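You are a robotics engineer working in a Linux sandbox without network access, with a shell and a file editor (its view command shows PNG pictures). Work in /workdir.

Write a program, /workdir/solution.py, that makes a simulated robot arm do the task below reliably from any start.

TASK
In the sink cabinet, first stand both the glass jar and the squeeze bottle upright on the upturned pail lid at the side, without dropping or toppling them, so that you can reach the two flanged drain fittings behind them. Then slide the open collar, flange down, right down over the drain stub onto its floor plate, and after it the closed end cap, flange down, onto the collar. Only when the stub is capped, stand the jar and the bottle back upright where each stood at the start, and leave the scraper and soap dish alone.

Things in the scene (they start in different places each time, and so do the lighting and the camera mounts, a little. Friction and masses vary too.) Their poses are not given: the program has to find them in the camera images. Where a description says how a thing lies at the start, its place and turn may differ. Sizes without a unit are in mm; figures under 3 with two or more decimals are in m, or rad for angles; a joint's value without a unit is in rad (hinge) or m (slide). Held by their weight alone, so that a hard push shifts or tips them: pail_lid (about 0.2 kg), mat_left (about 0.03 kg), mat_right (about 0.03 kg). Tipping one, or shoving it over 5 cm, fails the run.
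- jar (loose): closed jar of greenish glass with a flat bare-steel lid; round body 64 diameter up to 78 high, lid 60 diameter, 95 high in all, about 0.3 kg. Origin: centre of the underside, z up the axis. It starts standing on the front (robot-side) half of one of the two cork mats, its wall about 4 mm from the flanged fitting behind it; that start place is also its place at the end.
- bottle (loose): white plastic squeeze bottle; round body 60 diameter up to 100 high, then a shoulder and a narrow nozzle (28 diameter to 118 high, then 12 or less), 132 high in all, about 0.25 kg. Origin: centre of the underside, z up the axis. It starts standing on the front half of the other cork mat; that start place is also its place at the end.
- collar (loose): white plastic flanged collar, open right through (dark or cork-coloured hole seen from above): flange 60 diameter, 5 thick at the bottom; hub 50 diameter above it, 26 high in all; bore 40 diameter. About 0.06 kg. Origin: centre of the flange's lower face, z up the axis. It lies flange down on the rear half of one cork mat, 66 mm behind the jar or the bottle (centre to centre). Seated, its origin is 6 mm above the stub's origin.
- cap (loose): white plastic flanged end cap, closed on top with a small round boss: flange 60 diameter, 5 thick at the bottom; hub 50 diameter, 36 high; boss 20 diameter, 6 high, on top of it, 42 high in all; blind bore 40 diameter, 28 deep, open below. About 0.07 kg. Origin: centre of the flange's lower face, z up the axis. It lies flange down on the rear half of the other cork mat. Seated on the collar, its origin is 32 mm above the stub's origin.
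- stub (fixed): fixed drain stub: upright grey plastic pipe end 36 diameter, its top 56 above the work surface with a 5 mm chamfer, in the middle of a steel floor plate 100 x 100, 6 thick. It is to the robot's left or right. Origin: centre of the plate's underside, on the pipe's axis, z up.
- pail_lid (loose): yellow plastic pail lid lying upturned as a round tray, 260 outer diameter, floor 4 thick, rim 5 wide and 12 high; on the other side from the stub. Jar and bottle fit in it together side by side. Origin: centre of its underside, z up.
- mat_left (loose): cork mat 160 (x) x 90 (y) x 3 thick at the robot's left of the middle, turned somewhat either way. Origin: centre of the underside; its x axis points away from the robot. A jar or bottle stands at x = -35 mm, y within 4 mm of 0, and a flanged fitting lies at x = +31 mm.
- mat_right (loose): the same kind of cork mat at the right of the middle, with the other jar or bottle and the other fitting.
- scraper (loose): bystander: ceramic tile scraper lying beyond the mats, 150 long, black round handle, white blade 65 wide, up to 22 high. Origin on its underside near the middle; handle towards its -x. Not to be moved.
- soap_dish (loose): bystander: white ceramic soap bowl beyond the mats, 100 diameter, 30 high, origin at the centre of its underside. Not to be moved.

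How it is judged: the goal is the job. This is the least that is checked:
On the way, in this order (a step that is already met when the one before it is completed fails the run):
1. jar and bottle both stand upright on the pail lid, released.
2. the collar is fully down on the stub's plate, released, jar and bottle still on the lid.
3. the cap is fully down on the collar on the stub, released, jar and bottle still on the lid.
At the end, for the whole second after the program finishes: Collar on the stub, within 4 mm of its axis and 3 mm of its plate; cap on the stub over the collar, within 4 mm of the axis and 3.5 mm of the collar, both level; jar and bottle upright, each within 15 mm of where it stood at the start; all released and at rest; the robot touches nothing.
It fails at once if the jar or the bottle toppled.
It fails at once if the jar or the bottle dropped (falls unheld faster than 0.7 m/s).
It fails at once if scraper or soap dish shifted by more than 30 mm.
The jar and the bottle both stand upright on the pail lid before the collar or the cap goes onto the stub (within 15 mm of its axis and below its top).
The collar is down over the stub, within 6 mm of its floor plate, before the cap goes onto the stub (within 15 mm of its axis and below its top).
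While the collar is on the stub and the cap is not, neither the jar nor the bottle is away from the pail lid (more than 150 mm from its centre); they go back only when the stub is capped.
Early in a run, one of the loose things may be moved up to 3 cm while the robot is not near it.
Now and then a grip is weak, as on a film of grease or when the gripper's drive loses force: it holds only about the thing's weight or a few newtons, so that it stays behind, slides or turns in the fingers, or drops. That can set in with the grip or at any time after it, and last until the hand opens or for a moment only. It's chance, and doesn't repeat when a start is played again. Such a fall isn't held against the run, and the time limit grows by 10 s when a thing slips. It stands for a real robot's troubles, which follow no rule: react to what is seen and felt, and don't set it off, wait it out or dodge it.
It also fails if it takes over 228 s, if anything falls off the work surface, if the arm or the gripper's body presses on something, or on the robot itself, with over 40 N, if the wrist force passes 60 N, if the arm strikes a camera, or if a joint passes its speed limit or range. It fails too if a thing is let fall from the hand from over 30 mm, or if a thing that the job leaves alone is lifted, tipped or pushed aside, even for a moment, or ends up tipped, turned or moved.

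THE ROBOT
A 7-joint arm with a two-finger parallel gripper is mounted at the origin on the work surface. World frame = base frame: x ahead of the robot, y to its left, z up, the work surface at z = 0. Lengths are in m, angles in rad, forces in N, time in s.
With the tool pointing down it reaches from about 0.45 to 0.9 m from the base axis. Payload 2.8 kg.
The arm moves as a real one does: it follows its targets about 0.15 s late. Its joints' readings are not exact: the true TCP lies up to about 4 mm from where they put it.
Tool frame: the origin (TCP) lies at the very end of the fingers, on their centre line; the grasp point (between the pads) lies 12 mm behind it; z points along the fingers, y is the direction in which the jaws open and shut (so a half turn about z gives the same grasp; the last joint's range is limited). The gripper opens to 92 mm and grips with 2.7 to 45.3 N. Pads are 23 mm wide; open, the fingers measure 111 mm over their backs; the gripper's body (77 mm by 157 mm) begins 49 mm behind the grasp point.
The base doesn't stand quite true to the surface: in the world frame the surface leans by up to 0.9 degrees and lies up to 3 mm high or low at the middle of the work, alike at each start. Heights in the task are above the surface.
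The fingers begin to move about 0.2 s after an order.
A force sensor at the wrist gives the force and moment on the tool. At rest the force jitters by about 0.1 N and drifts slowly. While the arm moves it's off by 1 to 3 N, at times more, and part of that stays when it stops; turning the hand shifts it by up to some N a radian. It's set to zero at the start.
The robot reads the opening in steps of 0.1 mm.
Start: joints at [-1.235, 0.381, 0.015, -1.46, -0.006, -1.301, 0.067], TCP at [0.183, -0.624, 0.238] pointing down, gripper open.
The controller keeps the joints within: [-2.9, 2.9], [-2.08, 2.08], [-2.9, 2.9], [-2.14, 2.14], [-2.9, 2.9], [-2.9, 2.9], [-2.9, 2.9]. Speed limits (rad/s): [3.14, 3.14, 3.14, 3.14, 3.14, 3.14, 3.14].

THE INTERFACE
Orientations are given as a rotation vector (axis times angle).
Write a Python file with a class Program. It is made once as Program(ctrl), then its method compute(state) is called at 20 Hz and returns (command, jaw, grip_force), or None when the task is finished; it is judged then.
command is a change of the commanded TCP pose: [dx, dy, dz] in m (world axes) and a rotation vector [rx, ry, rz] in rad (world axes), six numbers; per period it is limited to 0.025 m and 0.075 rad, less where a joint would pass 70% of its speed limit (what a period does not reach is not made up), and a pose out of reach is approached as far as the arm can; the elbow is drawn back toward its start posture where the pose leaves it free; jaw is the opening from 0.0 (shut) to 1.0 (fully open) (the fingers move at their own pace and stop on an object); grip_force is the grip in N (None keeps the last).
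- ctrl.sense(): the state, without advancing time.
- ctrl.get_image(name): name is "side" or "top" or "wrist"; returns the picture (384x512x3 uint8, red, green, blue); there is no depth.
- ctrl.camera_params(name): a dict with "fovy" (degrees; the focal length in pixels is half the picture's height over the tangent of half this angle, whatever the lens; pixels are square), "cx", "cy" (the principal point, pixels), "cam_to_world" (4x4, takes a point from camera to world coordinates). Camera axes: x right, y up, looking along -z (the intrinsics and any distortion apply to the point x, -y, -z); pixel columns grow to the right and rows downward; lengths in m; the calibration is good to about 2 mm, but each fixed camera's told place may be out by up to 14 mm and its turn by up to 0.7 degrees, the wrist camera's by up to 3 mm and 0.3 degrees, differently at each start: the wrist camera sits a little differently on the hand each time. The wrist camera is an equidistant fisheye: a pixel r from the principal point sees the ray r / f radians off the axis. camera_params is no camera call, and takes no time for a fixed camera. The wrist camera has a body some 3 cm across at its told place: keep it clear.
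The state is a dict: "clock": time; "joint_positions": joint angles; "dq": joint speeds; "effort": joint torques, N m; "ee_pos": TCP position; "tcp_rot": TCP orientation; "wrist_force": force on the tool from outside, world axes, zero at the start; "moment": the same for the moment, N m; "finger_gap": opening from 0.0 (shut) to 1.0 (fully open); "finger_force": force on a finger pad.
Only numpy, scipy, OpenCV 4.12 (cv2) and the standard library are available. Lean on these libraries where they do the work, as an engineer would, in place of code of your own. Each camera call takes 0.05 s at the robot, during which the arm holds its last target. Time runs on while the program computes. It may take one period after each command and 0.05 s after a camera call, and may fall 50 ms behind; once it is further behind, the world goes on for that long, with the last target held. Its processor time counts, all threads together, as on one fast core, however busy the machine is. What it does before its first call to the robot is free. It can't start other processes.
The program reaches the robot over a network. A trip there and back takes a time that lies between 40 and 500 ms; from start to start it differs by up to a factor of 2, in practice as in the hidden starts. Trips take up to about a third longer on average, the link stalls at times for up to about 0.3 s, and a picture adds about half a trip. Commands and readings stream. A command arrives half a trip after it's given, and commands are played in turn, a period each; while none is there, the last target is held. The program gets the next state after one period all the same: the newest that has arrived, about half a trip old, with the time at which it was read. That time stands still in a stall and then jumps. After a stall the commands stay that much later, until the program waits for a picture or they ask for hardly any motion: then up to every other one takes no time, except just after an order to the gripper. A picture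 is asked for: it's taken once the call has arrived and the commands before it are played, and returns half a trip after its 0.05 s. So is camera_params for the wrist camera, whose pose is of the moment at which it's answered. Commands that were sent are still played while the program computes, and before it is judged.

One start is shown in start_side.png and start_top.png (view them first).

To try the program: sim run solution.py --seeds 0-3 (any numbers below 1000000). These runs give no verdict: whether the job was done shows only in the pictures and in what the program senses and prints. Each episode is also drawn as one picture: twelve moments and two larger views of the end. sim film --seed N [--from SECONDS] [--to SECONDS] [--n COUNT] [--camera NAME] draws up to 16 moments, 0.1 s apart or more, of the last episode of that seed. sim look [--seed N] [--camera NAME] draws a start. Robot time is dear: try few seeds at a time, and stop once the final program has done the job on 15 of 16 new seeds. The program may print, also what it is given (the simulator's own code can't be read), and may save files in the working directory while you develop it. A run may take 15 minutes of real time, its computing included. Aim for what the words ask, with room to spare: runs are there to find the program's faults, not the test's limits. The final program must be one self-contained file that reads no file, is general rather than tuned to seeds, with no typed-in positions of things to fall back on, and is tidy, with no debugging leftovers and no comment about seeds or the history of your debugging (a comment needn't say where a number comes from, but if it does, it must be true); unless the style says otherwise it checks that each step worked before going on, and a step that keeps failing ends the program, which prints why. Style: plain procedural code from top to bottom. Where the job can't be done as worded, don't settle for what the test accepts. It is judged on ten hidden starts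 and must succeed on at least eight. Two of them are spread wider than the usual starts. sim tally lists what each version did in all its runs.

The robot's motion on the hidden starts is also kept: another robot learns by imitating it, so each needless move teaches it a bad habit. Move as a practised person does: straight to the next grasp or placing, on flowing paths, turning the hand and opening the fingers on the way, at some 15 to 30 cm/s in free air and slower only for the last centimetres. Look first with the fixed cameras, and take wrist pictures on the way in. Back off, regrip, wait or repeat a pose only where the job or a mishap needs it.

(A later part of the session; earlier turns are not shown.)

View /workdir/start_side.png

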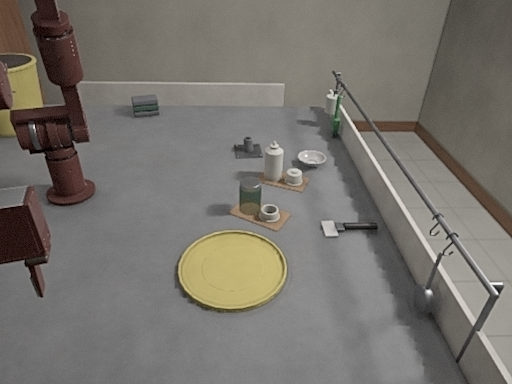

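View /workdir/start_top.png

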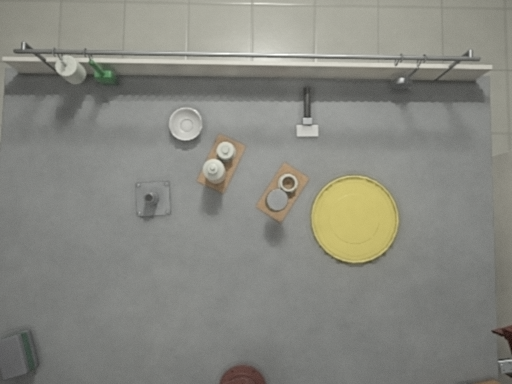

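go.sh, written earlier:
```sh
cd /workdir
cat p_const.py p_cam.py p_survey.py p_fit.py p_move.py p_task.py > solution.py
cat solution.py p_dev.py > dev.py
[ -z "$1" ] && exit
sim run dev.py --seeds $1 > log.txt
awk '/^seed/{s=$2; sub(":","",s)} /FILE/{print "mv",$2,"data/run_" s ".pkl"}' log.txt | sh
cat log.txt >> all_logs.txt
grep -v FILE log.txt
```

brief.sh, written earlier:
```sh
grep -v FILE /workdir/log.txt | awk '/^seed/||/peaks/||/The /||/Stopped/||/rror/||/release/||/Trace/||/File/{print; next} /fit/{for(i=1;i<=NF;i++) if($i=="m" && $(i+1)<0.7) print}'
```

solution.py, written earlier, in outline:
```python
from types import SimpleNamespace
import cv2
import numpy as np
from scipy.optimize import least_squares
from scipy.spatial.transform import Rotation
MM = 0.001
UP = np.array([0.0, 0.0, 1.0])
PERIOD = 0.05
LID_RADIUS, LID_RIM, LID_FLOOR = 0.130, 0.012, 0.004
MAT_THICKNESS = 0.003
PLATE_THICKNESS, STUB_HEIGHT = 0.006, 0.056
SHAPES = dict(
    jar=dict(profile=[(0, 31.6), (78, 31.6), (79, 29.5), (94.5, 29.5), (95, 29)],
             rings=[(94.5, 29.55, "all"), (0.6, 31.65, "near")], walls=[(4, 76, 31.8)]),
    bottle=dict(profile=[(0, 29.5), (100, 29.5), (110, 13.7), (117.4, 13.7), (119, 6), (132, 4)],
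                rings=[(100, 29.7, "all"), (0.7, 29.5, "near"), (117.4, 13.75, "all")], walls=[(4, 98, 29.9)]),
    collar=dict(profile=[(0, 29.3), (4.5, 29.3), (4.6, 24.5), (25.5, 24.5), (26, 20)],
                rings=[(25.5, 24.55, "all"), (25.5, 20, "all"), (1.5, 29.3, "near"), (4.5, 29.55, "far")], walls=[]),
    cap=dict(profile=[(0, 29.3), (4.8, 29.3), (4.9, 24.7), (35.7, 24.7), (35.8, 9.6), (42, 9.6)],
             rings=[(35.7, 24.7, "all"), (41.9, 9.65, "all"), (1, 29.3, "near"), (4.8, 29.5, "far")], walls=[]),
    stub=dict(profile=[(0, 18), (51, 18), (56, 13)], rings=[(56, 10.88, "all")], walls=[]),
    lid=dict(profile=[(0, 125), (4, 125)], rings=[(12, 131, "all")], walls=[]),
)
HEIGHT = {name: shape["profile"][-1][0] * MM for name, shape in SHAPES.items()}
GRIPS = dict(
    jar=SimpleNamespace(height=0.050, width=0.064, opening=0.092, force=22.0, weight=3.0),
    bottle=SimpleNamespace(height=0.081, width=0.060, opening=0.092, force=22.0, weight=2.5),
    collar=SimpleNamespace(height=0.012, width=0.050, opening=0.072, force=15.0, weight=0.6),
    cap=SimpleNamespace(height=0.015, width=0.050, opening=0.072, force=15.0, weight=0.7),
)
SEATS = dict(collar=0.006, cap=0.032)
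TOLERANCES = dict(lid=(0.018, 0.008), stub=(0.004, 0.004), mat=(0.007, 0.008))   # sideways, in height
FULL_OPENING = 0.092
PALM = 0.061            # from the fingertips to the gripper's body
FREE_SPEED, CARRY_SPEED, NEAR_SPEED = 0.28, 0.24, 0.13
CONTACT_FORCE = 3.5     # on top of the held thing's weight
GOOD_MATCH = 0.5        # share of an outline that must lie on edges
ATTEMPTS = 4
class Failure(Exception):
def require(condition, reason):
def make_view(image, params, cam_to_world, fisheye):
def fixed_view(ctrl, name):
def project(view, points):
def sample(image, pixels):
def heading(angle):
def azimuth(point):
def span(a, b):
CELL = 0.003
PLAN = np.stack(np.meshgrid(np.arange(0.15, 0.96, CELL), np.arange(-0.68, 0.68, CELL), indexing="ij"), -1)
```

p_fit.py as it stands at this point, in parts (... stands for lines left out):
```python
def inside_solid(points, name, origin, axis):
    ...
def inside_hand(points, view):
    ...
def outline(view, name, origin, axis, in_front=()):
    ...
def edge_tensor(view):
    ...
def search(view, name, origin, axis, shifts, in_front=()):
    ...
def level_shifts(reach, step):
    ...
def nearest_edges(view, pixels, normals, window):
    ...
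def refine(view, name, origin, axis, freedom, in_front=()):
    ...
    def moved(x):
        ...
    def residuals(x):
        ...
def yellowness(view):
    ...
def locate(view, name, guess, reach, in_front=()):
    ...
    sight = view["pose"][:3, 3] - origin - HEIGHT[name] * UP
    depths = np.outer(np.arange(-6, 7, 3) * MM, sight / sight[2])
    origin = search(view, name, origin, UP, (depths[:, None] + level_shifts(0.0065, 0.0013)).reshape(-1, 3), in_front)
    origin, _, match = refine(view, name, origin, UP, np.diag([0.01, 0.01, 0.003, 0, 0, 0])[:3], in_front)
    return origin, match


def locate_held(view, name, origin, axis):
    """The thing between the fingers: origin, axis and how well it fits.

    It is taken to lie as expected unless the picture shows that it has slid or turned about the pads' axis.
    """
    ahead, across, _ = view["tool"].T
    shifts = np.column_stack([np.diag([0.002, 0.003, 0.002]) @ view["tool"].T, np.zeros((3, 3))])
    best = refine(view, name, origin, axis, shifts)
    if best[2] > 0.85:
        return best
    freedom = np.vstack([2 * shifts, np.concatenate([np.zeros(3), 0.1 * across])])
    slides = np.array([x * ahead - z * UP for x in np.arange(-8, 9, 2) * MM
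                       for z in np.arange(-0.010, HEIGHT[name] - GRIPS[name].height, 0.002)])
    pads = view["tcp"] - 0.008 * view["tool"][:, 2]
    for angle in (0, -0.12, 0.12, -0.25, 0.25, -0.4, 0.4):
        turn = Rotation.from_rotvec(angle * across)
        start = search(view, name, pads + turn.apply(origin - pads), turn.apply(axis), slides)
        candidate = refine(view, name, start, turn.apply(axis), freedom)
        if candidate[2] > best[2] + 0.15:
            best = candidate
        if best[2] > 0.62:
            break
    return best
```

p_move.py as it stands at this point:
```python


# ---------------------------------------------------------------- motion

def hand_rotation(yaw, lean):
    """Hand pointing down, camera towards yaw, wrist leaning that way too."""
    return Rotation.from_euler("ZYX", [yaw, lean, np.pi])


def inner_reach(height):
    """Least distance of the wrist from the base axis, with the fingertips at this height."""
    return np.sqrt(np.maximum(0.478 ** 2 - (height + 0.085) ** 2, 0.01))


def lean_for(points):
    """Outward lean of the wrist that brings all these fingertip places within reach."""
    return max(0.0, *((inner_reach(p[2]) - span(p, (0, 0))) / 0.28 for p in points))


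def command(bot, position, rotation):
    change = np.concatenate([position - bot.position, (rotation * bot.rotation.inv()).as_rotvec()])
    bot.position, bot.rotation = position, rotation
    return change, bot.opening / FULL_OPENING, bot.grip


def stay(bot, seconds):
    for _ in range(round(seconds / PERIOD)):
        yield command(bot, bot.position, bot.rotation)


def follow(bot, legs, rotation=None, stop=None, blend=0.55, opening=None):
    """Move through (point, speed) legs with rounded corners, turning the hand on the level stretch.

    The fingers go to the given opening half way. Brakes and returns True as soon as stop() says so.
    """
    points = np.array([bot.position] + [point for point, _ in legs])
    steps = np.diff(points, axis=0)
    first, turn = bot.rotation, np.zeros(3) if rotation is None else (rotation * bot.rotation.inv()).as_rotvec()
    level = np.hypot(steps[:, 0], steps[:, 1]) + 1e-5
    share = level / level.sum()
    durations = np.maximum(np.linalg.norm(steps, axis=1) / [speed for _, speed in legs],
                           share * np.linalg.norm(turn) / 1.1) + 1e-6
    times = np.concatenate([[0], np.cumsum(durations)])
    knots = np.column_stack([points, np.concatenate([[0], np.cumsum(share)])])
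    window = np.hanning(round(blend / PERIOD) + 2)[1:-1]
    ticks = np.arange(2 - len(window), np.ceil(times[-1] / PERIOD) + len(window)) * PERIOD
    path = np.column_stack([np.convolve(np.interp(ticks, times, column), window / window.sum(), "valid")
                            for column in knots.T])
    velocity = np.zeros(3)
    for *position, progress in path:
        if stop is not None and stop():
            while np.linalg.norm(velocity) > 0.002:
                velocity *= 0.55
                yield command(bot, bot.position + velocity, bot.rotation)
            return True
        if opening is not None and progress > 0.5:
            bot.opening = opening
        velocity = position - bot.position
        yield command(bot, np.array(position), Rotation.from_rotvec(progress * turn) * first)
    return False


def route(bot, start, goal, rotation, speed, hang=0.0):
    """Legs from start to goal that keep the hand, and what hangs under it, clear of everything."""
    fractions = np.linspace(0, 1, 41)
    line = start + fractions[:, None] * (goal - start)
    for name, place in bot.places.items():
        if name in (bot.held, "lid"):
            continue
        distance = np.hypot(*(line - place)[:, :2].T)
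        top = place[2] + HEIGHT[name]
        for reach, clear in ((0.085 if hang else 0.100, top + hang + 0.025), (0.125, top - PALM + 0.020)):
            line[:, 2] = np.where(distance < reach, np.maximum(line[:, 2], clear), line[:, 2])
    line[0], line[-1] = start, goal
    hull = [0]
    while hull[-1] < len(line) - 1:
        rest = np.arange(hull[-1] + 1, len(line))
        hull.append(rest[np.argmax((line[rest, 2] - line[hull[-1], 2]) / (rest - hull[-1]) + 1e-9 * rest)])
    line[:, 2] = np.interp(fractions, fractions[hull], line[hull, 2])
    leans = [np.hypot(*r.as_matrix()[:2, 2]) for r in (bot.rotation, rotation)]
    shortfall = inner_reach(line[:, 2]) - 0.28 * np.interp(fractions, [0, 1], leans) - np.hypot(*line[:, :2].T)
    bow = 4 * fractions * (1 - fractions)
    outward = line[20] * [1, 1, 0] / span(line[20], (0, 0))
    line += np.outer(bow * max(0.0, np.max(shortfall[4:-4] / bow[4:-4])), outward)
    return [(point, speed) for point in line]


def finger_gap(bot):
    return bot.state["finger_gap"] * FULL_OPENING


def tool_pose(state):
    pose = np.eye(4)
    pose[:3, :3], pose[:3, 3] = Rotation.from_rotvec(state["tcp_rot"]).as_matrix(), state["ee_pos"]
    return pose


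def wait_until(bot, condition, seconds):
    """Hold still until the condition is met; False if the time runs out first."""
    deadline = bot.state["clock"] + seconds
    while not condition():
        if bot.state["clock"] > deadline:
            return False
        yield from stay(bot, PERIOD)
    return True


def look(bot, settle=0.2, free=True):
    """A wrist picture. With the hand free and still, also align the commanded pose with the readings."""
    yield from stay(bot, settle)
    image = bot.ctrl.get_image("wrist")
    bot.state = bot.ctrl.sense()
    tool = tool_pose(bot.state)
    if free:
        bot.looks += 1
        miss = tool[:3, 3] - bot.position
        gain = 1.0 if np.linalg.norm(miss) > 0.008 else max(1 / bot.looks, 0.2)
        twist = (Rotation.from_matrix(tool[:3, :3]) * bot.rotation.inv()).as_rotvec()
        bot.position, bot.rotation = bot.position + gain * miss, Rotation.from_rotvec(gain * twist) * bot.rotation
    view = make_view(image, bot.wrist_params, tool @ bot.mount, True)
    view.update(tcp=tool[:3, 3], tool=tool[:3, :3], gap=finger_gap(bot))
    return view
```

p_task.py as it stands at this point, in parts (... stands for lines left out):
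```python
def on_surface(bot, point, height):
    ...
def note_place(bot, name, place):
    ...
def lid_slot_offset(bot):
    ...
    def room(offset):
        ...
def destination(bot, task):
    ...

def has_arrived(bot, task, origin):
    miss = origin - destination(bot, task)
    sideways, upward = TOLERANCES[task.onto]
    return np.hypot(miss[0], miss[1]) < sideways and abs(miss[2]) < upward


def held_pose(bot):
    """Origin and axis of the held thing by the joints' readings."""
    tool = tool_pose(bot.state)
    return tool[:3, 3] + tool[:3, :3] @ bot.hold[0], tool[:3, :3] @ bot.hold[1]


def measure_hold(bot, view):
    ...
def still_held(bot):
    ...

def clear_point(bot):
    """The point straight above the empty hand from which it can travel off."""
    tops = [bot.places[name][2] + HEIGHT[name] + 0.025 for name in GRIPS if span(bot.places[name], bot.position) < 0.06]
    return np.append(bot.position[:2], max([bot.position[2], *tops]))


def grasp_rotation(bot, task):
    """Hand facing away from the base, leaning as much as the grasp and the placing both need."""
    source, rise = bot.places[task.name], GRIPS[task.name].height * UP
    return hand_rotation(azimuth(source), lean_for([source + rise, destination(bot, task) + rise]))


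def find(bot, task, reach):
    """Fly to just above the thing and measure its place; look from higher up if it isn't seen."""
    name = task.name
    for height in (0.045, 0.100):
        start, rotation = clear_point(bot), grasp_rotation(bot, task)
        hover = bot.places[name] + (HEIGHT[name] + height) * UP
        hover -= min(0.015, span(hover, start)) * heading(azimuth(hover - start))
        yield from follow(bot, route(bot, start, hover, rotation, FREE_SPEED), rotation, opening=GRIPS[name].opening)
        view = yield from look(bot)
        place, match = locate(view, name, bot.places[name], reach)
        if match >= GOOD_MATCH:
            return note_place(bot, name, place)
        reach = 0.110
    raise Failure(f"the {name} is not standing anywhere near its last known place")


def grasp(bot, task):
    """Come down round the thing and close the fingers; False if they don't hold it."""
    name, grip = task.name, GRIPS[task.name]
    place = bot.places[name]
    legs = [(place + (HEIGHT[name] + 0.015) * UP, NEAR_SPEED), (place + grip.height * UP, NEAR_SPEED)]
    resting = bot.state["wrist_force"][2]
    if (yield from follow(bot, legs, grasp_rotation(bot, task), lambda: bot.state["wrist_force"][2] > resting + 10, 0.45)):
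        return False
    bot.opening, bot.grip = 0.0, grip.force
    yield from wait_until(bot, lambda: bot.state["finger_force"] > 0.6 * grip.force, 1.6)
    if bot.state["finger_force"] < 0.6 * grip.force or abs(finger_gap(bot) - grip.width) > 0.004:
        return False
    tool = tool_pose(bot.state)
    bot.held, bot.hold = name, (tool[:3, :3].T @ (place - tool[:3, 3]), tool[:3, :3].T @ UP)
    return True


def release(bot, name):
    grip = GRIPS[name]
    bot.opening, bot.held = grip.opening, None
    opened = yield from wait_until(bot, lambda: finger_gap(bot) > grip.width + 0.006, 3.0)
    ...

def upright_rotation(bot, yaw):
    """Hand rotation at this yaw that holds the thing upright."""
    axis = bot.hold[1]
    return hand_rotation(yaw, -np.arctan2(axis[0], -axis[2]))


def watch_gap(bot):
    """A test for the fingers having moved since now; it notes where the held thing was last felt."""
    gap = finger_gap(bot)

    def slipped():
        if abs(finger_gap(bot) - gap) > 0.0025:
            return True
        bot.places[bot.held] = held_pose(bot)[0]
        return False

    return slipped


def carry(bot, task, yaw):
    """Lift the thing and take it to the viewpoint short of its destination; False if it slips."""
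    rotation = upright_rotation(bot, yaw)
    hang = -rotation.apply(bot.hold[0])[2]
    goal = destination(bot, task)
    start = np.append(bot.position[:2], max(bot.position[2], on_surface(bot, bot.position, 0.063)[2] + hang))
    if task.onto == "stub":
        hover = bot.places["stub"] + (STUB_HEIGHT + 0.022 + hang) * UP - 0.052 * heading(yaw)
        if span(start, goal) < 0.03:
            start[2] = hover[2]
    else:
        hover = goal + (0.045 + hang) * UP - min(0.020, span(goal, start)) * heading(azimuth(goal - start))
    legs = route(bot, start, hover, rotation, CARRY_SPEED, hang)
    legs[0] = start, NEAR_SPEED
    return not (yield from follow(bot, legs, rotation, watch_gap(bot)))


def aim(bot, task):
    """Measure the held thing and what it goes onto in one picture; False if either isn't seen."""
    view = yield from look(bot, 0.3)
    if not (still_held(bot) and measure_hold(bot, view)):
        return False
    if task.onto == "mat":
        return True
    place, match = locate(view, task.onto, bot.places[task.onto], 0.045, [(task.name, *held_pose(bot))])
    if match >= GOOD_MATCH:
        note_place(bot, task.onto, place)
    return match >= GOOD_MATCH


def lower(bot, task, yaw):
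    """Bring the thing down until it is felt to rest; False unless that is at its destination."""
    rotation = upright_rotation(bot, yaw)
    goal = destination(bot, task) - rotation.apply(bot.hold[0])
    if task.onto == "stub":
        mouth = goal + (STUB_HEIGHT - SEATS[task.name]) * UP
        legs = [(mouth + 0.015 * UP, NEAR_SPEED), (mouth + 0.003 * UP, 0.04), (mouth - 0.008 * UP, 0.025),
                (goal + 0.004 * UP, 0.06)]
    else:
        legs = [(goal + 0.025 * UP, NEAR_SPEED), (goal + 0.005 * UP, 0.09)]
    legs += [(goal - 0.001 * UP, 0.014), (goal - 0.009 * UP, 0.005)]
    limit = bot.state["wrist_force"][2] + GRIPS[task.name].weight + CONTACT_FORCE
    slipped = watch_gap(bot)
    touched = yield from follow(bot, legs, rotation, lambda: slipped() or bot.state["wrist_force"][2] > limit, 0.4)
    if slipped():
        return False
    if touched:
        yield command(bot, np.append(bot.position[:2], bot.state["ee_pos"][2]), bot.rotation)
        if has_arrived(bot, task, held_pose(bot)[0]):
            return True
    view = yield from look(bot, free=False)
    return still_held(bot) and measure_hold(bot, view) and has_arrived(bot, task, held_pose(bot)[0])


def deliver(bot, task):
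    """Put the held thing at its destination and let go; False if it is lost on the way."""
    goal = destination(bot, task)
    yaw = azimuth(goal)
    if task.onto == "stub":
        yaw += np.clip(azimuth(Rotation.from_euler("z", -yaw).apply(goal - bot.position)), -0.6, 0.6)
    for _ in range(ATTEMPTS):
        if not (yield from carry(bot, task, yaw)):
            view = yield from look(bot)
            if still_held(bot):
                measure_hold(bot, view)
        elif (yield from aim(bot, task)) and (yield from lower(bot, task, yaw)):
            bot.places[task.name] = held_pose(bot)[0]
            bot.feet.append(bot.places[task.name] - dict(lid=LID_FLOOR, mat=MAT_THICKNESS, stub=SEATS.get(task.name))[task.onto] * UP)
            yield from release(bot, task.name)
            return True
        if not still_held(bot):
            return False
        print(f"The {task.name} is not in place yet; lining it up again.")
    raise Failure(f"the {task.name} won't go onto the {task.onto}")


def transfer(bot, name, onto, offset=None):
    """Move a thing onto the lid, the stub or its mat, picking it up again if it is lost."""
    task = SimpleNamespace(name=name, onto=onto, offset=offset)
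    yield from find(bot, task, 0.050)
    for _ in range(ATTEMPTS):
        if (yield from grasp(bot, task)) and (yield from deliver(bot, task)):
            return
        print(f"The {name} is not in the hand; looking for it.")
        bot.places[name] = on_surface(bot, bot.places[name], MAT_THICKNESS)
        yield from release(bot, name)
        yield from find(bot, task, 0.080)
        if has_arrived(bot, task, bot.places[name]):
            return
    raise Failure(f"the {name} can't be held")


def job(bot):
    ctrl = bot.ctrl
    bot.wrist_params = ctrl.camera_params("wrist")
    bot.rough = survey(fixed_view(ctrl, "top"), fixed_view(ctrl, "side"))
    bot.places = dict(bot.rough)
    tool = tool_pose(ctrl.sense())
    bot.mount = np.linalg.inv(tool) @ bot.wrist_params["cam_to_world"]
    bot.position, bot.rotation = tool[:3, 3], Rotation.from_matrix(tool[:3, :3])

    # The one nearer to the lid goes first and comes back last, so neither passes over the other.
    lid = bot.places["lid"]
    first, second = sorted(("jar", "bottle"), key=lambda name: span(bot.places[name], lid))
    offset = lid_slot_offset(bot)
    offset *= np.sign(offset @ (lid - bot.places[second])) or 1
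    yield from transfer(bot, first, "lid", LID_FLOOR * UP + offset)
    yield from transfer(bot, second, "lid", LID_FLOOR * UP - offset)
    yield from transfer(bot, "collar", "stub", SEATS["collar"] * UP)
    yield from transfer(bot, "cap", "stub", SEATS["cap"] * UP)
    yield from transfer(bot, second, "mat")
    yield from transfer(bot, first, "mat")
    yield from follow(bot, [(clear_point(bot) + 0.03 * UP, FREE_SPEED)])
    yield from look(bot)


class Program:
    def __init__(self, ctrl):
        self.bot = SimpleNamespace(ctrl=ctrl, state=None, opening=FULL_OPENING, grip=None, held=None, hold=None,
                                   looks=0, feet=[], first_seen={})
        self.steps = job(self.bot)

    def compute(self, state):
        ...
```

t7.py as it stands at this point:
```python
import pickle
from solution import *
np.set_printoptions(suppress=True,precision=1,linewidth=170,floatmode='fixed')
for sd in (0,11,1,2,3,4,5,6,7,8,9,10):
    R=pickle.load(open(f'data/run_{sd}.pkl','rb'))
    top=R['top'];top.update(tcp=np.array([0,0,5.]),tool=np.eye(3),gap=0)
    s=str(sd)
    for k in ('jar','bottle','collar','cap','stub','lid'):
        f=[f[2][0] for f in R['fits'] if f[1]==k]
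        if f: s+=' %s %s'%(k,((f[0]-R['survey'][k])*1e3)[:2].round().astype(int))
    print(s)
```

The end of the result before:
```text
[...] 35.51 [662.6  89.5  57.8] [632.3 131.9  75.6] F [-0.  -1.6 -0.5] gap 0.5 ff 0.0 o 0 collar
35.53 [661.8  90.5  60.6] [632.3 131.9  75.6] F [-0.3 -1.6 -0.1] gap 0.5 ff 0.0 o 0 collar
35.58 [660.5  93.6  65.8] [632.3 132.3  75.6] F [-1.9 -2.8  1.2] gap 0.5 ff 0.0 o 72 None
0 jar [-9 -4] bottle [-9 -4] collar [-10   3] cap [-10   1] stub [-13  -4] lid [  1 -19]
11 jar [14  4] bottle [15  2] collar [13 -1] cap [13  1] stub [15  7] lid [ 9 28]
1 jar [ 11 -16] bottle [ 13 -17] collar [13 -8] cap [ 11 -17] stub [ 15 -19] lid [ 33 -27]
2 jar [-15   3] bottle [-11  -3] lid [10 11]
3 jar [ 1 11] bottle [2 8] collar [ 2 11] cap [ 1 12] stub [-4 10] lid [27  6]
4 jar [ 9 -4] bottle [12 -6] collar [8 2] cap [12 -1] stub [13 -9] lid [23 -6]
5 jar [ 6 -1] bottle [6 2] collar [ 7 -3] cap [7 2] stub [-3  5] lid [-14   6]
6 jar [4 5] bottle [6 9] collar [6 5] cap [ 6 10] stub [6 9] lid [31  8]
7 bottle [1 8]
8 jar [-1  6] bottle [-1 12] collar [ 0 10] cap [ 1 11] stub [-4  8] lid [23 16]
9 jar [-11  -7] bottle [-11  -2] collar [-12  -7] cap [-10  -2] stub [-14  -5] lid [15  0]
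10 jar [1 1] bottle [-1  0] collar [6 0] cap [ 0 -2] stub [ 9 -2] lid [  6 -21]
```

```bash
cd /workdir; python3 - <<'E'
s=open('p_fit.py').read()
a=s.index("def locate_held")
s=s[:a]+'''def locate_held(view, name, origin, axis):
    """The thing between the fingers: origin, axis and how well it fits.

    It is taken to lie as expected unless the picture clearly shows that it has slid or turned in the pads.
    """
    ahead, across, _ = view["tool"].T
    nearby = MM * np.array([x * ahead + y * across + z * UP
                            for x in range(-3, 4) for y in range(-4, 5) for z in (-2, 0, 2)])
    slides = MM * np.array([x * ahead + y * across - z * UP for x in np.arange(-9, 10, 1.5) for y in (-1.5, 0, 1.5)
                            for z in np.arange(-18, (HEIGHT[name] - GRIPS[name].height) / MM, 2)])
    shifts = np.column_stack([0.002 * np.eye(3), np.zeros((3, 3))])
    freedom = np.vstack([2 * shifts, np.concatenate([np.zeros(3), 0.1 * across])])
    best = refine(view, name, search(view, name, origin, axis, nearby), axis, shifts)
    needed = max(best[2] + 0.15, 0.65)
    pads = view["tcp"] - 0.008 * view["tool"][:, 2]
    for angle in (0, -0.1, 0.1, -0.2, 0.2, -0.32, 0.32):
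        if best[2] > (0.75 if angle else 0.85):
            break
        turn = Rotation.from_rotvec(angle * across)
        start = search(view, name, pads + turn.apply(origin - pads), turn.apply(axis), slides)
        candidate = refine(view, name, start, turn.apply(axis), freedom)
        if candidate[2] > max(needed, best[2]):
            best = candidate
    return best
'''
open('p_fit.py','w').write(s)

s=open('p_move.py').read()
a=s.index("def look(")
s=s[:a]+'''def align(bot, gains):
    """Draw the assumed commanded pose towards the readings, the arm being still. Sends nothing."""
    tool = tool_pose(bot.state)
    miss = tool[:3, 3] - bot.position
    twist = (Rotation.from_matrix(tool[:3, :3]) * bot.rotation.inv()).as_rotvec()
    bot.position = bot.position + (miss if np.linalg.norm(miss) > 0.008 else gains * miss)
    bot.rotation = Rotation.from_rotvec(0.6 * twist) * bot.rotation


def look(bot, settle=0.2):
    """A wrist picture, with the hand's pose as the joints tell it."""
    yield from stay(bot, settle)
    image = bot.ctrl.get_image("wrist")
    bot.state = bot.ctrl.sense()
    tool = tool_pose(bot.state)
    view = make_view(image, bot.wrist_params, tool @ bot.mount, True)
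    view.update(tcp=tool[:3, 3], tool=tool[:3, :3], gap=finger_gap(bot))
    return view
'''
s=s.replace("    return [(point, speed) for point in line]","    return [(point, min(speed, NEAR_SPEED + 4 * span(point, goal))) for point in line]")
open('p_move.py','w').write(s)

s=open('p_task.py').read()
a=s.index("def grasp_rotation"); b=s.index("def grasp(")
s=s[:a]+'''def grasp_rotation(bot, task):
    """Hand facing away from the base as nearly as the neighbours allow, leaning as the whole transfer needs."""
    grip, source = GRIPS[task.name], bot.places[task.name]
    tips = source + grip.height * UP

    def room(yaw):
        across, clearances = heading(yaw + np.pi / 2), [0.008]
        for name, place, _ in neighbours(bot, task.name):
            over_tips = place[2] + HEIGHT[name] + 0.010 - tips[2]
            for level, offset, size in ((0.0, grip.opening / 2 + 0.005, 0.014), (PALM, 0.045, 0.050)):
                if over_tips > level:
                    nearest = min(span(source + side * offset * across, place) for side in (-1, 1))
                    clearances.append(nearest - size - SHAPES[name]["profile"][0][1] * MM)
        return min(clearances) - 0.002 * abs(yaw - azimuth(source))

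    yaw = max(azimuth(source) + np.radians(np.arange(-70, 71, 5)), key=room)
    return hand_rotation(yaw, lean_for([tips, destination(bot, task) + grip.height * UP]))


def find(bot, task, reach):
    """Fly to just above the thing and measure its place; look from higher up if it isn't seen."""
    name = task.name
    for height in (0.045, 0.100):
        start, rotation = clear_point(bot), grasp_rotation(bot, task)
        hover = bot.places[name] + (HEIGHT[name] + height) * UP
        hover -= min(0.015, span(hover, start)) * heading(azimuth(hover - start))
        yield from follow(bot, route(bot, start, hover, rotation, FREE_SPEED), rotation, opening=GRIPS[name].opening)
        view = yield from look(bot)
        align(bot, np.array([0.0, 0.0, 0.8]))
        place, match = locate(view, name, bot.places[name], reach, neighbours(bot, name))
        if match >= GOOD_MATCH:
            note_place(bot, name, place)
            return
        reach = 0.110
    raise Failure(f"the {name} is not standing anywhere near its last known place")


'''+s[b:]
s=s.replace('''    tool = tool_pose(bot.state)
    bot.held, bot.hold = name, (tool[:3, :3].T @ (place - tool[:3, 3]), tool[:3, :3].T @ UP)
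''','''    align(bot, 0.7)
    tool = tool_pose(bot.state)
    centred = tool[:3, :3].T @ (place - tool[:3, 3]) * [1, 0, 1]
    bot.held, bot.hold = name, (centred, tool[:3, :3].T @ UP)
''')
s=s.replace('''def held_pose(bot):''','''def neighbours(bot, name):
    """The standing things close to this one, each as (name, origin, axis)."""
    return [(other, place, UP) for other, place in bot.places.items()
            if other not in (name, "lid", bot.held) and span(place, bot.places[name]) < 0.15]


def held_pose(bot):''')
a=s.index("def watch_gap"); b=s.index("def carry")
s=s[:a]+'''def watch_grip(bot, least_force):
    """A test for the fingers moving or going slack; until then it notes where the held thing is."""
    gap = finger_gap(bot)

    def slipped():
        if abs(finger_gap(bot) - gap) > 0.0025 or bot.state["finger_force"] < least_force:
            return True
        bot.places[bot.held] = held_pose(bot)[0]
        return False

    return slipped


'''+s[b:]
s=s.replace("watch_gap(bot)))","watch_grip(bot, 0.4 * bot.state[\"finger_force\"])))").replace("slipped = watch_gap(bot)","slipped = watch_grip(bot, 0.0)")
s=s.replace('''    if slipped():
        return False
    if touched:
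        yield command(bot, np.append(bot.position[:2], bot.state["ee_pos"][2]), bot.rotation)
        if has_arrived(bot, task, held_pose(bot)[0]):
            return True
    view = yield from look(bot, free=False)
''','''    if touched:
        yield from follow(bot, [(np.append(bot.position[:2], bot.state["ee_pos"][2]), FREE_SPEED)], blend=PERIOD)
        if not slipped() and has_arrived(bot, task, held_pose(bot)[0]):
            return True
    view = yield from look(bot)
''')
s=s.replace('''    view = yield from look(bot, 0.3)
''','''    view = yield from look(bot, 0.25)
    align(bot, np.array([0.0, 0.0, 0.5]))
''')
s=s.replace('''            if still_held(bot):
                measure_hold(bot, view)
''','''            if still_held(bot) and measure_hold(bot, view):
                bot.places[task.name] = origin = held_pose(bot)[0]
                if origin[2] < on_surface(bot, origin, 0.008)[2]:
                    return False
''')
s=s.replace('''        print(f"The {name} is not in the hand; looking for it.")
        bot.places[name] = on_surface(bot, bot.places[name], MAT_THICKNESS)
''','''        print(f"Lost the grip on the {name}; looking for it.")
        bot.places[name] = on_surface(bot, bot.places[name], MAT_THICKNESS)
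        if onto == "stub" and span(bot.places[name], bot.places["stub"]) < 0.012:
            bot.places[name] = destination(bot, task)
''')
s=s.replace("looks=0, ","")
s=s.replace('''    yield from follow(bot, [(clear_point(bot) + 0.03 * UP, FREE_SPEED)])
    yield from look(bot)
''','''
    yield from follow(bot, [(clear_point(bot) + 0.020 * UP, CARRY_SPEED)])
    view = yield from look(bot)
    place, match = locate(view, first, bot.places[first], 0.020)
    require(match >= GOOD_MATCH and span(place, bot.first_seen[first]) < 0.012, f"the {first} is not back in its place")
    print("Done: the stub is capped, the jar and the bottle are back.")
''')
open('p_task.py','w').write(s)
E
sh go.sh; cat > ev2.py <<'E'
import sys,pickle,time
from solution import *
np.set_printoptions(suppress=True,precision=1,linewidth=170,floatmode='fixed')
rng=np.random.default_rng(0);M={};bad=0;n=0
for sd in sys.argv[1:]:
    R=pickle.load(open(f'data/run_{sd}.pkl','rb'));last=None
    for v in R['views']:
        k=v['held']
        if not k or v['gap']<.04 or k==last: last=k; continue
        last=k
        v={**v,'image':v['image'].astype(np.float32)}
        h=(v['hold'][0] if isinstance(v['hold'],tuple) else v['hold'])*[1,0,1]
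        o0=v['tcp']+v['tool']@h
        t=time.process_time();o,a,m=locate_held(v,k,o0,UP);t=time.process_time()-t
        M.setdefault(k,[]).append(round(m,2))
        s='%s %s d %s tilt %.1f m %.2f t %.2f |'%(sd,k,v['tool'].T@(o-o0)*1e3,np.degrees(np.arccos(a[2])),m,t)
        for dz,an in ((.005,0),(.012,0),(.004,.12),(.008,-.22)):
            turn=Rotation.from_rotvec(an*v['tool'][:,1]);pads=v['tcp']+.008*UP
            o2,a2,m2=locate_held(v,k,pads+turn.apply(o+dz*UP-pads),turn.apply(a))
            e=np.linalg.norm(o2-o)*1e3;ea=np.degrees(np.arccos(min(1,a2@a)));s+=' %.1f/%.0f/%.2f'%(e,ea,m2);n+=1;bad+=(e>4 or ea>4)
        print(s)
for k in M: print(k,sorted(M[k]))
print(bad,n)
E
python3 ev2.py 0 11 1 2 3 4 5 6 7 8 9 10
```

```text
0 jar d [ 2.0  0.7 -6.0] tilt 0.0 m 0.90 t 0.12 | 0.8/0/0.85 3.4/0/0.94 1.5/0/0.94 0.4/0/0.90
0 bottle d [ 0.3  0.9 -3.5] tilt 0.0 m 0.80 t 0.21 | 0.1/0/0.81 2.9/0/0.75 0.3/0/0.79 0.3/0/0.79
0 collar d [ 1.0  0.8 -4.3] tilt 0.0 m 0.80 t 0.08 | 0.2/0/0.81 0.2/0/0.80 0.2/0/0.82 0.3/1/0.81
0 cap d [-0.7  0.9 -3.9] tilt 0.0 m 0.69 t 0.38 | 1.4/0/0.73 1.1/2/0.78 1.2/2/0.78 9.5/13/0.56
0 bottle d [ 0.9  0.9 -4.2] tilt 0.0 m 0.85 t 0.07 | 0.1/0/0.84 0.3/0/0.86 0.6/0/0.84 0.2/0/0.85
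0 jar d [ 0.2  0.7 -3.8] tilt 0.0 m 0.90 t 0.06 | 3.5/0/0.85 4.4/0/0.77 0.5/1/0.89 0.5/0/0.90
11 jar d [-0.0  1.0 -2.2] tilt 0.0 m 0.92 t 0.06 | 1.2/0/0.89 3.3/0/0.83 0.4/0/0.92 0.5/0/0.94
11 bottle d [-0.1  1.1 -2.8] tilt 0.0 m 0.84 t 0.10 | 0.4/0/0.84 3.1/0/0.75 0.6/0/0.83 0.1/0/0.84
11 collar d [ 1.4  0.4 -4.0] tilt 0.0 m 0.75 t 0.30 | 0.4/0/0.77 0.9/2/0.85 0.9/2/0.83 4.6/4/0.81
11 cap d [ 1.6  0.3 -3.0] tilt 0.0 m 0.87 t 0.05 | 0.1/0/0.88 0.3/0/0.86 0.4/1/0.89 2.9/3/0.87
11 bottle d [ 1.4  0.9 -5.3] tilt 0.0 m 0.83 t 0.09 | 0.3/0/0.82 1.3/0/0.74 0.3/0/0.89 0.3/0/0.89
11 jar d [ 0.5  0.9 -3.4] tilt 0.0 m 0.90 t 0.06 | 2.8/0/0.87 3.9/0/0.85 2.0/0/0.89 1.3/0/0.92
1 jar d [ 0.1 -2.2 -2.1] tilt 0.0 m 0.88 t 0.06 | 1.3/0/0.94 4.3/0/0.86 2.4/0/0.84 0.3/0/0.98
1 bottle d [-0.9 -1.9 -1.8] tilt 0.0 m 0.70 t 0.45 | 0.2/0/0.68 2.3/0/0.62 2.2/1/0.70 21.1/13/0.37
1 collar d [ 1.8 -2.3 -4.5] tilt 0.0 m 0.92 t 0.08 | 0.1/0/0.94 0.3/1/0.95 0.3/1/0.95 5.0/4/0.85
1 cap d [ 2.6 -2.4 -4.1] tilt 0.0 m 0.94 t 0.08 | 0.1/0/0.94 0.1/0/0.95 0.8/2/0.87 3.0/3/0.94
1 bottle d [ 1.1 -2.0 -3.7] tilt 0.0 m 0.88 t 0.08 | 0.1/0/0.90 0.6/0/0.91 0.6/0/0.91 0.6/0/0.91
1 jar d [ 0.3 -2.4 -4.3] tilt 0.0 m 0.89 t 0.08 | 2.4/0/0.92 3.8/0/0.79 1.0/0/0.85 1.2/0/0.89
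2 jar d [-0.0  0.5 -2.9] tilt 0.0 m 0.89 t 0.08 | 1.3/0/0.84 4.6/0/0.84 5.9/7/0.73 0.1/0/0.85
2 bottle d [ 0.2  0.2 -3.1] tilt 0.0 m 0.93 t 0.09 | 0.1/0/0.95 0.2/0/0.92 0.1/0/0.93 0.2/0/0.92
3 bottle d [-0.1  0.0 -2.4] tilt 0.0 m 0.81 t 0.11 | 0.1/0/0.80 2.4/0/0.70 0.4/0/0.80 0.2/0/0.81
3 jar d [ 1.3 -0.0 -2.4] tilt 0.0 m 0.90 t 0.09 | 0.1/0/0.90 2.5/0/0.85 1.3/0/0.90 0.8/0/0.90
3 collar d [ 1.0  0.0 -3.7] tilt 0.0 m 0.75 t 0.11 | 0.1/0/0.75 0.3/1/0.80 0.6/1/0.77 0.3/1/0.80
3 cap d [ 1.8  0.0 -3.9] tilt 0.0 m 0.87 t 0.07 | 0.3/0/0.86 0.3/0/0.87 0.4/0/0.88 2.4/2/0.83
3 jar d [-0.5  0.1 -2.6] tilt 0.0 m 0.90 t 0.07 | 2.7/0/0.85 2.7/0/0.84 0.3/1/0.89 1.2/0/0.77
3 bottle d [ 0.5 -0.1 -5.1] tilt 0.0 m 0.81 t 0.12 | 0.1/0/0.80 0.3/0/0.78 0.6/0/0.83 43.8/24/0.76
4 jar d [-0.3  0.2 -2.4] tilt 0.0 m 0.87 t 0.13 | 0.9/0/0.89 1.8/0/0.87 1.0/0/0.89 0.4/0/0.82
4 bottle d [ 0.5  0.2 -3.0] tilt 0.0 m 0.84 t 0.18 | 0.0/0/0.85 0.9/0/0.82 0.1/0/0.86 0.1/0/0.88
4 collar d [ 1.1 -0.5 -2.7] tilt 0.0 m 0.76 t 0.15 | 0.1/0/0.78 0.9/1/0.79 0.9/1/0.78 1.1/1/0.78
4 cap d [ 1.4 -0.2 -3.6] tilt 0.0 m 0.76 t 0.15 | 0.1/0/0.77 2.5/2/0.81 2.3/2/0.82 11.5/13/0.71
4 bottle d [ 0.5 -0.1 -3.1] tilt 0.0 m 0.84 t 0.19 | 0.4/0/0.84 1.4/1/0.95 1.3/1/0.95 1.4/1/0.95
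4 jar d [-0.1  0.3 -1.4] tilt 0.0 m 0.82 t 0.17 | 4.5/0/0.90 4.6/0/0.92 1.2/0/0.76 3.5/1/0.94
5 jar d [-0.9  0.8  0.8] tilt 0.0 m 0.89 t 0.08 | 3.0/0/0.89 4.1/0/0.85 0.8/1/0.89 0.3/0/0.87
5 bottle d [-0.5  0.5 -0.7] tilt 0.0 m 0.93 t 0.09 | 0.1/0/0.93 0.5/0/0.95 0.5/0/0.95 0.5/0/0.95
5 collar d [ 0.5  0.6 -1.0] tilt 0.0 m 0.78 t 0.11 | 0.4/0/0.80 1.3/2/0.87 1.3/2/0.87 3.0/3/0.89
5 cap d [-2.2  0.9  0.8] tilt 0.0 m 0.80 t 0.14 | 2.0/0/0.83 0.8/2/0.90 1.6/0/0.87 0.8/2/0.90
5 bottle d [-1.1  0.7 -0.8] tilt 0.0 m 0.85 t 0.15 | 0.1/0/0.84 0.1/0/0.84 0.4/0/0.87 0.4/0/0.87
5 jar d [-0.7  0.8 -1.6] tilt 0.0 m 0.92 t 0.07 | 1.5/0/0.85 4.5/0/0.82 0.3/1/0.90 0.4/0/0.85
6 jar d [ 0.4  0.8 -4.1] tilt 0.0 m 0.85 t 0.13 | 1.8/0/0.94 2.2/0/0.89 1.4/0/0.91 1.2/0/0.85
6 bottle d [-0.4  0.6 -1.2] tilt 0.0 m 0.86 t 0.09 | 0.1/0/0.85 2.3/0/0.74 0.2/0/0.84 0.2/0/0.84
6 collar d [ 0.2  0.8 -1.3] tilt 0.0 m 0.78 t 0.15 | 0.8/0/0.77 0.9/1/0.84 0.8/1/0.83 0.9/1/0.84
6 cap d [-0.5  0.9 -1.0] tilt 0.0 m 0.94 t 0.09 | 0.1/0/0.91 0.3/0/0.94 0.2/0/0.92 0.2/0/0.94
6 bottle d [-0.1  0.8 -1.8] tilt 0.0 m 0.89 t 0.07 | 0.1/0/0.88 1.1/0/0.75 0.1/0/0.87 0.1/0/0.88
6 jar d [-1.0  0.9  2.0] tilt 0.0 m 0.81 t 0.14 | 3.0/0/0.84 3.6/0/0.84 0.4/1/0.83 0.2/0/0.79
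7 bottle d [-0.2 -0.6 -1.2] tilt 0.0 m 0.74 t 0.52 | 0.1/0/0.74 0.2/0/0.73 0.3/0/0.79 0.3/0/0.76
8 jar d [ 0.1 -0.7 -2.9] tilt 0.0 m 0.83 t 0.15 | 2.8/0/0.89 3.5/0/0.86 0.8/1/0.90 0.2/0/0.83
8 bottle d [-0.9 -0.9 -1.0] tilt 0.0 m 0.73 t 0.53 | 0.1/0/0.74 1.7/0/0.71 0.3/0/0.77 0.3/0/0.71
8 collar d [-0.0 -1.1 -1.5] tilt 0.0 m 0.78 t 0.12 | 0.3/0/0.73 1.4/1/0.77 1.4/1/0.77 3.2/3/0.81
8 cap d [-0.4 -1.1 -0.9] tilt 0.0 m 0.78 t 0.14 | 0.2/0/0.79 0.1/0/0.77 0.1/0/0.78 0.0/0/0.81
8 bottle d [-1.1 -1.0 -0.8] tilt 0.0 m 0.59 t 0.49 | 0.2/0/0.64 2.4/0/0.59 14.7/7/0.43 42.9/24/0.68
8 jar d [-1.0 -1.0 -1.2] tilt 0.0 m 0.84 t 0.14 | 4.0/0/0.81 4.4/0/0.83 1.0/1/0.84 4.0/1/0.70
9 bottle d [-0.1  1.0 -1.7] tilt 0.0 m 0.87 t 0.08 | 0.0/0/0.87 0.3/0/0.92 0.3/0/0.90 0.3/0/0.91
9 jar d [-0.3  1.3 -1.6] tilt 0.0 m 0.81 t 0.14 | 2.3/0/0.92 2.7/0/0.84 0.5/0/0.95 1.9/1/0.78
9 collar d [-0.2  1.3 -1.3] tilt 0.0 m 0.84 t 0.12 | 1.0/0/0.80 0.4/1/0.82 0.3/1/0.81 2.8/3/0.83
9 cap d [-1.2  1.3 -0.5] tilt 0.0 m 0.77 t 0.13 | 0.2/0/0.79 0.3/0/0.79 0.1/0/0.79 1.4/1/0.79
9 jar d [-2.0  1.4  0.3] tilt 0.0 m 0.82 t 0.13 | 0.5/0/0.87 2.5/0/0.81 1.6/0/0.88 0.9/0/0.88
9 bottle d [-0.2  0.9 -2.2] tilt 0.0 m 0.77 t 0.13 | 0.1/0/0.75 0.9/1/0.87 0.9/1/0.88 0.9/1/0.87
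10 bottle d [-0.3 -1.9 -1.0] tilt 0.0 m 0.89 t 0.09 | 0.0/0/0.88 1.4/0/0.76 0.2/0/0.88 0.1/0/0.88
10 jar d [-0.8 -1.7 -0.3] tilt 0.0 m 0.84 t 0.14 | 0.3/0/0.94 2.5/0/0.87 0.3/0/0.86 2.2/0/0.84
10 collar d [-0.6 -2.4 -1.9] tilt 0.0 m 0.74 t 0.42 | 0.1/0/0.71 0.8/1/0.79 0.8/1/0.79 2.4/13/0.66
10 cap d [-0.1 -2.3 -0.5] tilt 0.0 m 0.89 t 0.10 | 0.1/0/0.89 0.3/1/0.93 0.3/1/0.91 0.3/1/0.93
10 jar d [-0.0 -2.3 -2.9] tilt 0.0 m 0.88 t 0.11 | 0.4/0/0.89 1.6/0/0.97 0.4/0/0.89 1.7/0/0.95
10 bottle d [-0.1 -2.0 -0.9] tilt 0.0 m 0.90 t 0.10 | 0.0/0/0.89 0.2/0/0.86 0.9/0/0.93 0.9/0/0.92
jar [np.float64(0.81), np.float64(0.81), np.float64(0.82), np.float64(0.82), np.float64(0.83), np.float64(0.84), np.float64(0.84), np.float64(0.85), np.float64(0.87), np.float64(0.88), np.float64(0.88), np.float64(0.89), np.float64(0.89), np.float64(0.89), np.float64(0.9), np.float64(0.9), np.float64(0.9), np.float64(0.9), np.float64(0.9), np.float64(0.92), np.float64(0.92)]
bottle [np.float64(0.59), np.float64(0.7), np.float64(0.73), np.float64(0.74), np.float64(0.77), np.float64(0.8), np.float64(0.81), np.float64(0.81), np.float64(0.83), np.float64(0.84), np.float64(0.84), np.float64(0.84), np.float64(0.85), np.float64(0.85), np.float64(0.86), np.float64(0.87), np.float64(0.88), np.float64(0.89), np.float64(0.89), np.float64(0.9), np.float64(0.93), np.float64(0.93)]
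collar [np.float64(0.74), np.float64(0.75), np.float64(0.75), np.float64(0.76), np.float64(0.78), np.float64(0.78), np.float64(0.78), np.float64(0.8), np.float64(0.84), np.float64(0.92)]
cap [np.float64(0.69), np.float64(0.76), np.float64(0.77), np.float64(0.78), np.float64(0.8), np.float64(0.87), np.float64(0.87), np.float64(0.89), np.float64(0.94), np.float64(0.94)]
19 252
```

```bash
cd /workdir; python3 - <<'E'
s=open('p_fit.py').read()
s=s.replace("(0.75 if angle else 0.85)","(0.70 if angle else 0.85)")
open('p_fit.py','w').write(s)
s=open('p_task.py').read()
s=s.replace('''    centred = tool[:3, :3].T @ (place - tool[:3, 3]) * [1, 0, 1]
    bot.held, bot.hold = name, (centred, tool[:3, :3].T @ UP)
''','''    origin = tool[:3, :3].T @ (place - tool[:3, 3])
    origin[1] = bot.hold[0][1]      # the jaws centre everything alike
    bot.held, bot.hold = name, (origin, tool[:3, :3].T @ UP)
''')
s=s.replace("hold=None,\n                                   feet","\n                                   hold=(np.zeros(3), -UP), feet").replace("held=None, \n","held=None,\n")
s=s.replace('''    if not (still_held(bot) and measure_hold(bot, view)):
        return False
    if task.onto == "mat":''','''    if not still_held(bot):
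        return False
    measure_hold(bot, view)
    if task.onto == "mat":''')
s=s.replace("in one picture; False if either isn't seen.","in one picture; False if the one is gone or the other unseen.")
open('p_task.py','w').write(s)
E
sed -i 's#/The /#/The /||/Lost/||/Done/#' brief.sh; sh go.sh 2,7,10,12,13,14,15,19 >/dev/null; sh brief.sh
```

```text
seed 2: ran (75.33 s, 0.39 s of it while the program computed)
  peaks (forces smoothed over 0.04 s; joint_speed as a share of its limit): {'wrist_N': 17.31, 'joint_speed': 0.21}
       >> release jar t=12.8 at [ 485.2 -402.3    5.5] miss [ 1.6 -1.9 -1.1] F [-0.9  2.   5.8]
       >> release bottle t=24.4 at [ 371.6 -381.     7.7] miss [1.2 0.2 0. ] F [-0.4  1.   7.1]
       >> release collar t=36.1 at [452.3 454.8   4.3] miss [ 0.1  0.7 -0.5] F [-1.2  1.5  6.3]
       >> release cap t=48.0 at [452.3 454.   28.6] miss [ 0.   0.1 -2. ] F [-1.3  1.2  6.1]
       >> release bottle t=60.6 at [445.7 161.1   3.1] miss [ 1.4 -0.9  1.3] F [-0.7  0.8 10.2]
       >> release jar t=71.7 at [552.8  19.3   3. ] miss [ 0.7 -1.4  0.9] F [-1.6  0.2  6.7]
    Done: the stub is capped, the jar and the bottle are back.
seed 7: ran (72.52 s, 0.86 s of it while the program computed)
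  peaks (forces smoothed over 0.04 s; joint_speed as a share of its limit): {'wrist_N': 21.5, 'joint_speed': 0.18}
       >> release bottle t=12.6 at [463.9 351.    2.4] miss [ 1.5 -1.2  3.4] F [-3.2 -0.7  6.7]
       >> release jar t=24.3 at [582.5 349.3   0.7] miss [ 1.5 -1.7 -0.3] F [-1.1 -0.8  6.3]
       >> release collar t=35.5 at [ 449.9 -310.    10.5] miss [ 0.1 -0.3  0.2] F [-1.   1.   9.1]
       >> release cap t=45.8 at [ 449.3 -309.2   36.3] miss [0.1 0.  0.2] F [-0.9  1.5  7.2]
       >> release jar t=58.3 at [542.3 -95.5   2.3] miss [ 1.3  0.2 -2.7] F [-4.1  1.6  7.6]
       >> release bottle t=68.7 at [510.7 108.2   2.2] miss [1.3 0.5 0.3] F [-4.4 -0.2  6.1]
    Done: the stub is capped, the jar and the bottle are back.
seed 10: ran (73.71 s, 0.38 s of it while the program computed)
  peaks (forces smoothed over 0.04 s; joint_speed as a share of its limit): {'wrist_N': 19.79, 'joint_speed': 0.22}
       >> release bottle t=13.3 at [445.3 430.5   0.2] miss [ 1.7 -1.1 -0.8] F [ 1.  -1.2  6.7]
       >> release jar t=24.8 at [335.6 392.2   1.5] miss [0.8 0.2 0.9] F [ 0.1 -2.1  8.8]
       >> release collar t=36.6 at [ 440.5 -253.1    8.6] miss [-0.1  0.   0.9] F [-0.8 -0.1  9. ]
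       >> release cap t=46.7 at [ 440.2 -253.1   33.4] miss [-0.2  0.1 -0.4] F [-0.   0.1  5.1]
       >> release jar t=58.8 at [463.8 -60.4   1.5] miss [ 0.5  1.1 -0.4] F [-2.1 -0.8  7. ]
       >> release bottle t=69.7 at [555.8 127.4  -0.1] miss [0.7 0.6 0.3] F [-2.3 -1.9  9.9]
    Done: the stub is capped, the jar and the bottle are back.
seed 12: ran (77.06 s, 0.56 s of it while the program computed)
  peaks (forces smoothed over 0.04 s; joint_speed as a share of its limit): {'wrist_N': 23.79, 'joint_speed': 0.22}
       >> release jar t=12.3 at [464.5 475.1   4.2] miss [ 1.7 -1.1  0.1] F [ 0.3 -0.9  6.1]
       >> release bottle t=23.7 at [354.2 438.8   3.6] miss [1.1 0.2 2.2] F [1.  0.  6.5]
       >> release collar t=35.8 at [ 368.1 -412.9   12.8] miss [ 0.1 -0.1  1.2] F [-0.2  0.4  5.3]
       >> release cap t=50.3 at [ 368.1 -412.    36.2] miss [-0.7  1.6 -2.7] F [-0.4  0.3  2.1]
       >> release bottle t=62.9 at [563.8 -84.6   5.2] miss [1.6 0.9 1.7] F [-2.5  0.8 12.7]
       >> release jar t=73.5 at [537.4 124.1   6.7] miss [1.1 0.4 4.6] F [-4.  -1.2 10.8]
    Done: the stub is capped, the jar and the bottle are back.
seed 13: ran (68.91 s, 0.4 s of it while the program computed)
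  peaks (forces smoothed over 0.04 s; joint_speed as a share of its limit): {'wrist_N': 16.47, 'joint_speed': 0.16}
       >> release jar t=11.4 at [518.4 354.    4.4] miss [ 1.6 -1.   2. ] F [ 0.4 -2.2  7. ]
       >> release bottle t=21.8 at [409.6 315.5   4.3] miss [ 0.7 -0.6  0.9] F [ 0.  -2.1  7.2]
       >> release collar t=33.0 at [ 386.4 -321.    11.4] miss [-0.  -0.3  0.5] F [0.3 0.5 7.4]
       >> release cap t=44.6 at [ 386.8 -320.6   36.5] miss [ 0.2  0.3 -1.3] F [-0.6  0.9  8.5]
       >> release bottle t=55.6 at [569.7 -77.5   4.5] miss [1.2 0.6 1.2] F [-1.7 -0.7 10.3]
       >> release jar t=65.1 at [575.8 126.    3.6] miss [1.4 1.1 1.4] F [-1.  -1.8  6.7]
    Done: the stub is capped, the jar and the bottle are back.
seed 14: ran (69.7 s, 0.37 s of it while the program computed)
  peaks (forces smoothed over 0.04 s; joint_speed as a share of its limit): {'wrist_N': 17.65, 'joint_speed': 0.22}
       >> release bottle t=11.6 at [522.4 351.8   2. ] miss [ 1.8 -1.  -1. ] F [0.3 0.1 5.6]
       >> release jar t=22.0 at [421.3 294.4   4.2] miss [ 1.1 -0.5  1.4] F [-0.7 -0.3  8.7]
       >> release collar t=33.5 at [ 443.6 -422.3   11.4] miss [-0.  -0.2 -0.3] F [-1.7  2.4 11.1]
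       >> release cap t=44.9 at [ 444.4 -422.1   36.2] miss [ 0.7 -0.1 -0.9] F [-2.3  2.7 12. ]
       >> release jar t=56.4 at [626.7 -60.    2.2] miss [ 1.1  1.2 -0.4] F [-2.4  0.7  9.6]
       >> release bottle t=66.2 at [557.3 118.2   2.4] miss [1.4 1.3 0.5] F [-2.8 -0.4  7.5]
    Done: the stub is capped, the jar and the bottle are back.
seed 15: ran (75.29 s, 0.62 s of it while the program computed)
  peaks (forces smoothed over 0.04 s; joint_speed as a share of its limit): {'wrist_N': 19.1, 'joint_speed': 0.18}
       >> release jar t=13.3 at [621.7 459.4   2. ] miss [ 2.   0.1 -0.6] F [-1.5 -1.7  5. ]
       >> release bottle t=25.5 at [507.1 439.9   2.7] miss [ 1.5 -0.5  0.5] F [-1.1 -1.   7.4]
       >> release collar t=37.3 at [ 466.4 -224.4   10.6] miss [0.1 0.1 0.3] F [-0.3  0.4  8.4]
       >> release cap t=48.4 at [ 466.7 -224.5   36.1] miss [ 0.3  0.3 -0.8] F [-1.7  1.2  9.5]
       >> release bottle t=60.8 at [ 632.5 -126.4    4.2] miss [0.9 0.7 1.4] F [-2.3  0.3  8.6]
       >> release jar t=71.5 at [565.8  86.8   3.9] miss [-0.1  1.3  3. ] F [-3.9 -0.5  4.3]
    Done: the stub is capped, the jar and the bottle are back.
seed 19: ran (80.14 s, 0.38 s of it while the program computed)
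  peaks (forces smoothed over 0.04 s; joint_speed as a share of its limit): {'wrist_N': 19.0, 'joint_speed': 0.22}
       >> release jar t=12.8 at [464.7 415.    2.4] miss [1.9 1.  1.6] F [-1.4 -0.9  4.6]
       >> release bottle t=25.6 at [578.9 434.4   0.4] miss [ 1.3 -0.1 -0.6] F [-1.1 -1.5  6.6]
       >> release collar t=37.0 at [ 465.8 -235.     9.4] miss [0.1 0.3 0.7] F [-0.8  0.7  8.5]
    Lost the grip on the cap; looking for it.
       >> release cap t=42.6 at [ 665.6 -144.     4.3] miss [199.9  91.2 -30.4] F [-0.8  0.4 -0.3]
       >> release cap t=52.1 at [ 465.8 -234.7   34.7] miss [-0.1  0.3 -0.2] F [-2.4  1.5 10.4]
       >> release bottle t=64.9 at [ 604.4 -162.2    3.4] miss [0.9 0.8 1.5] F [-2.5  0.7 10.2]
       >> release jar t=76.4 at [588.6  40.    2.1] miss [0.8 1.3 0.6] F [-2.7 -0.1  7.4]
    Done: the stub is capped, the jar and the bottle are back.
seed 2 drawn, picture: /workdir/pics/film_48_2.png
seed 7 drawn, picture: /workdir/pics/film_48_7.png
seed 10 drawn, picture: /workdir/pics/film_48_10.png
seed 12 drawn, picture: /workdir/pics/film_48_12.png
seed 13 drawn, picture: /workdir/pics/film_48_13.png
seed 14 drawn, picture: /workdir/pics/film_48_14.png
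seed 15 drawn, picture: /workdir/pics/film_48_15.png
seed 19 drawn, picture: /workdir/pics/film_48_19.png
```

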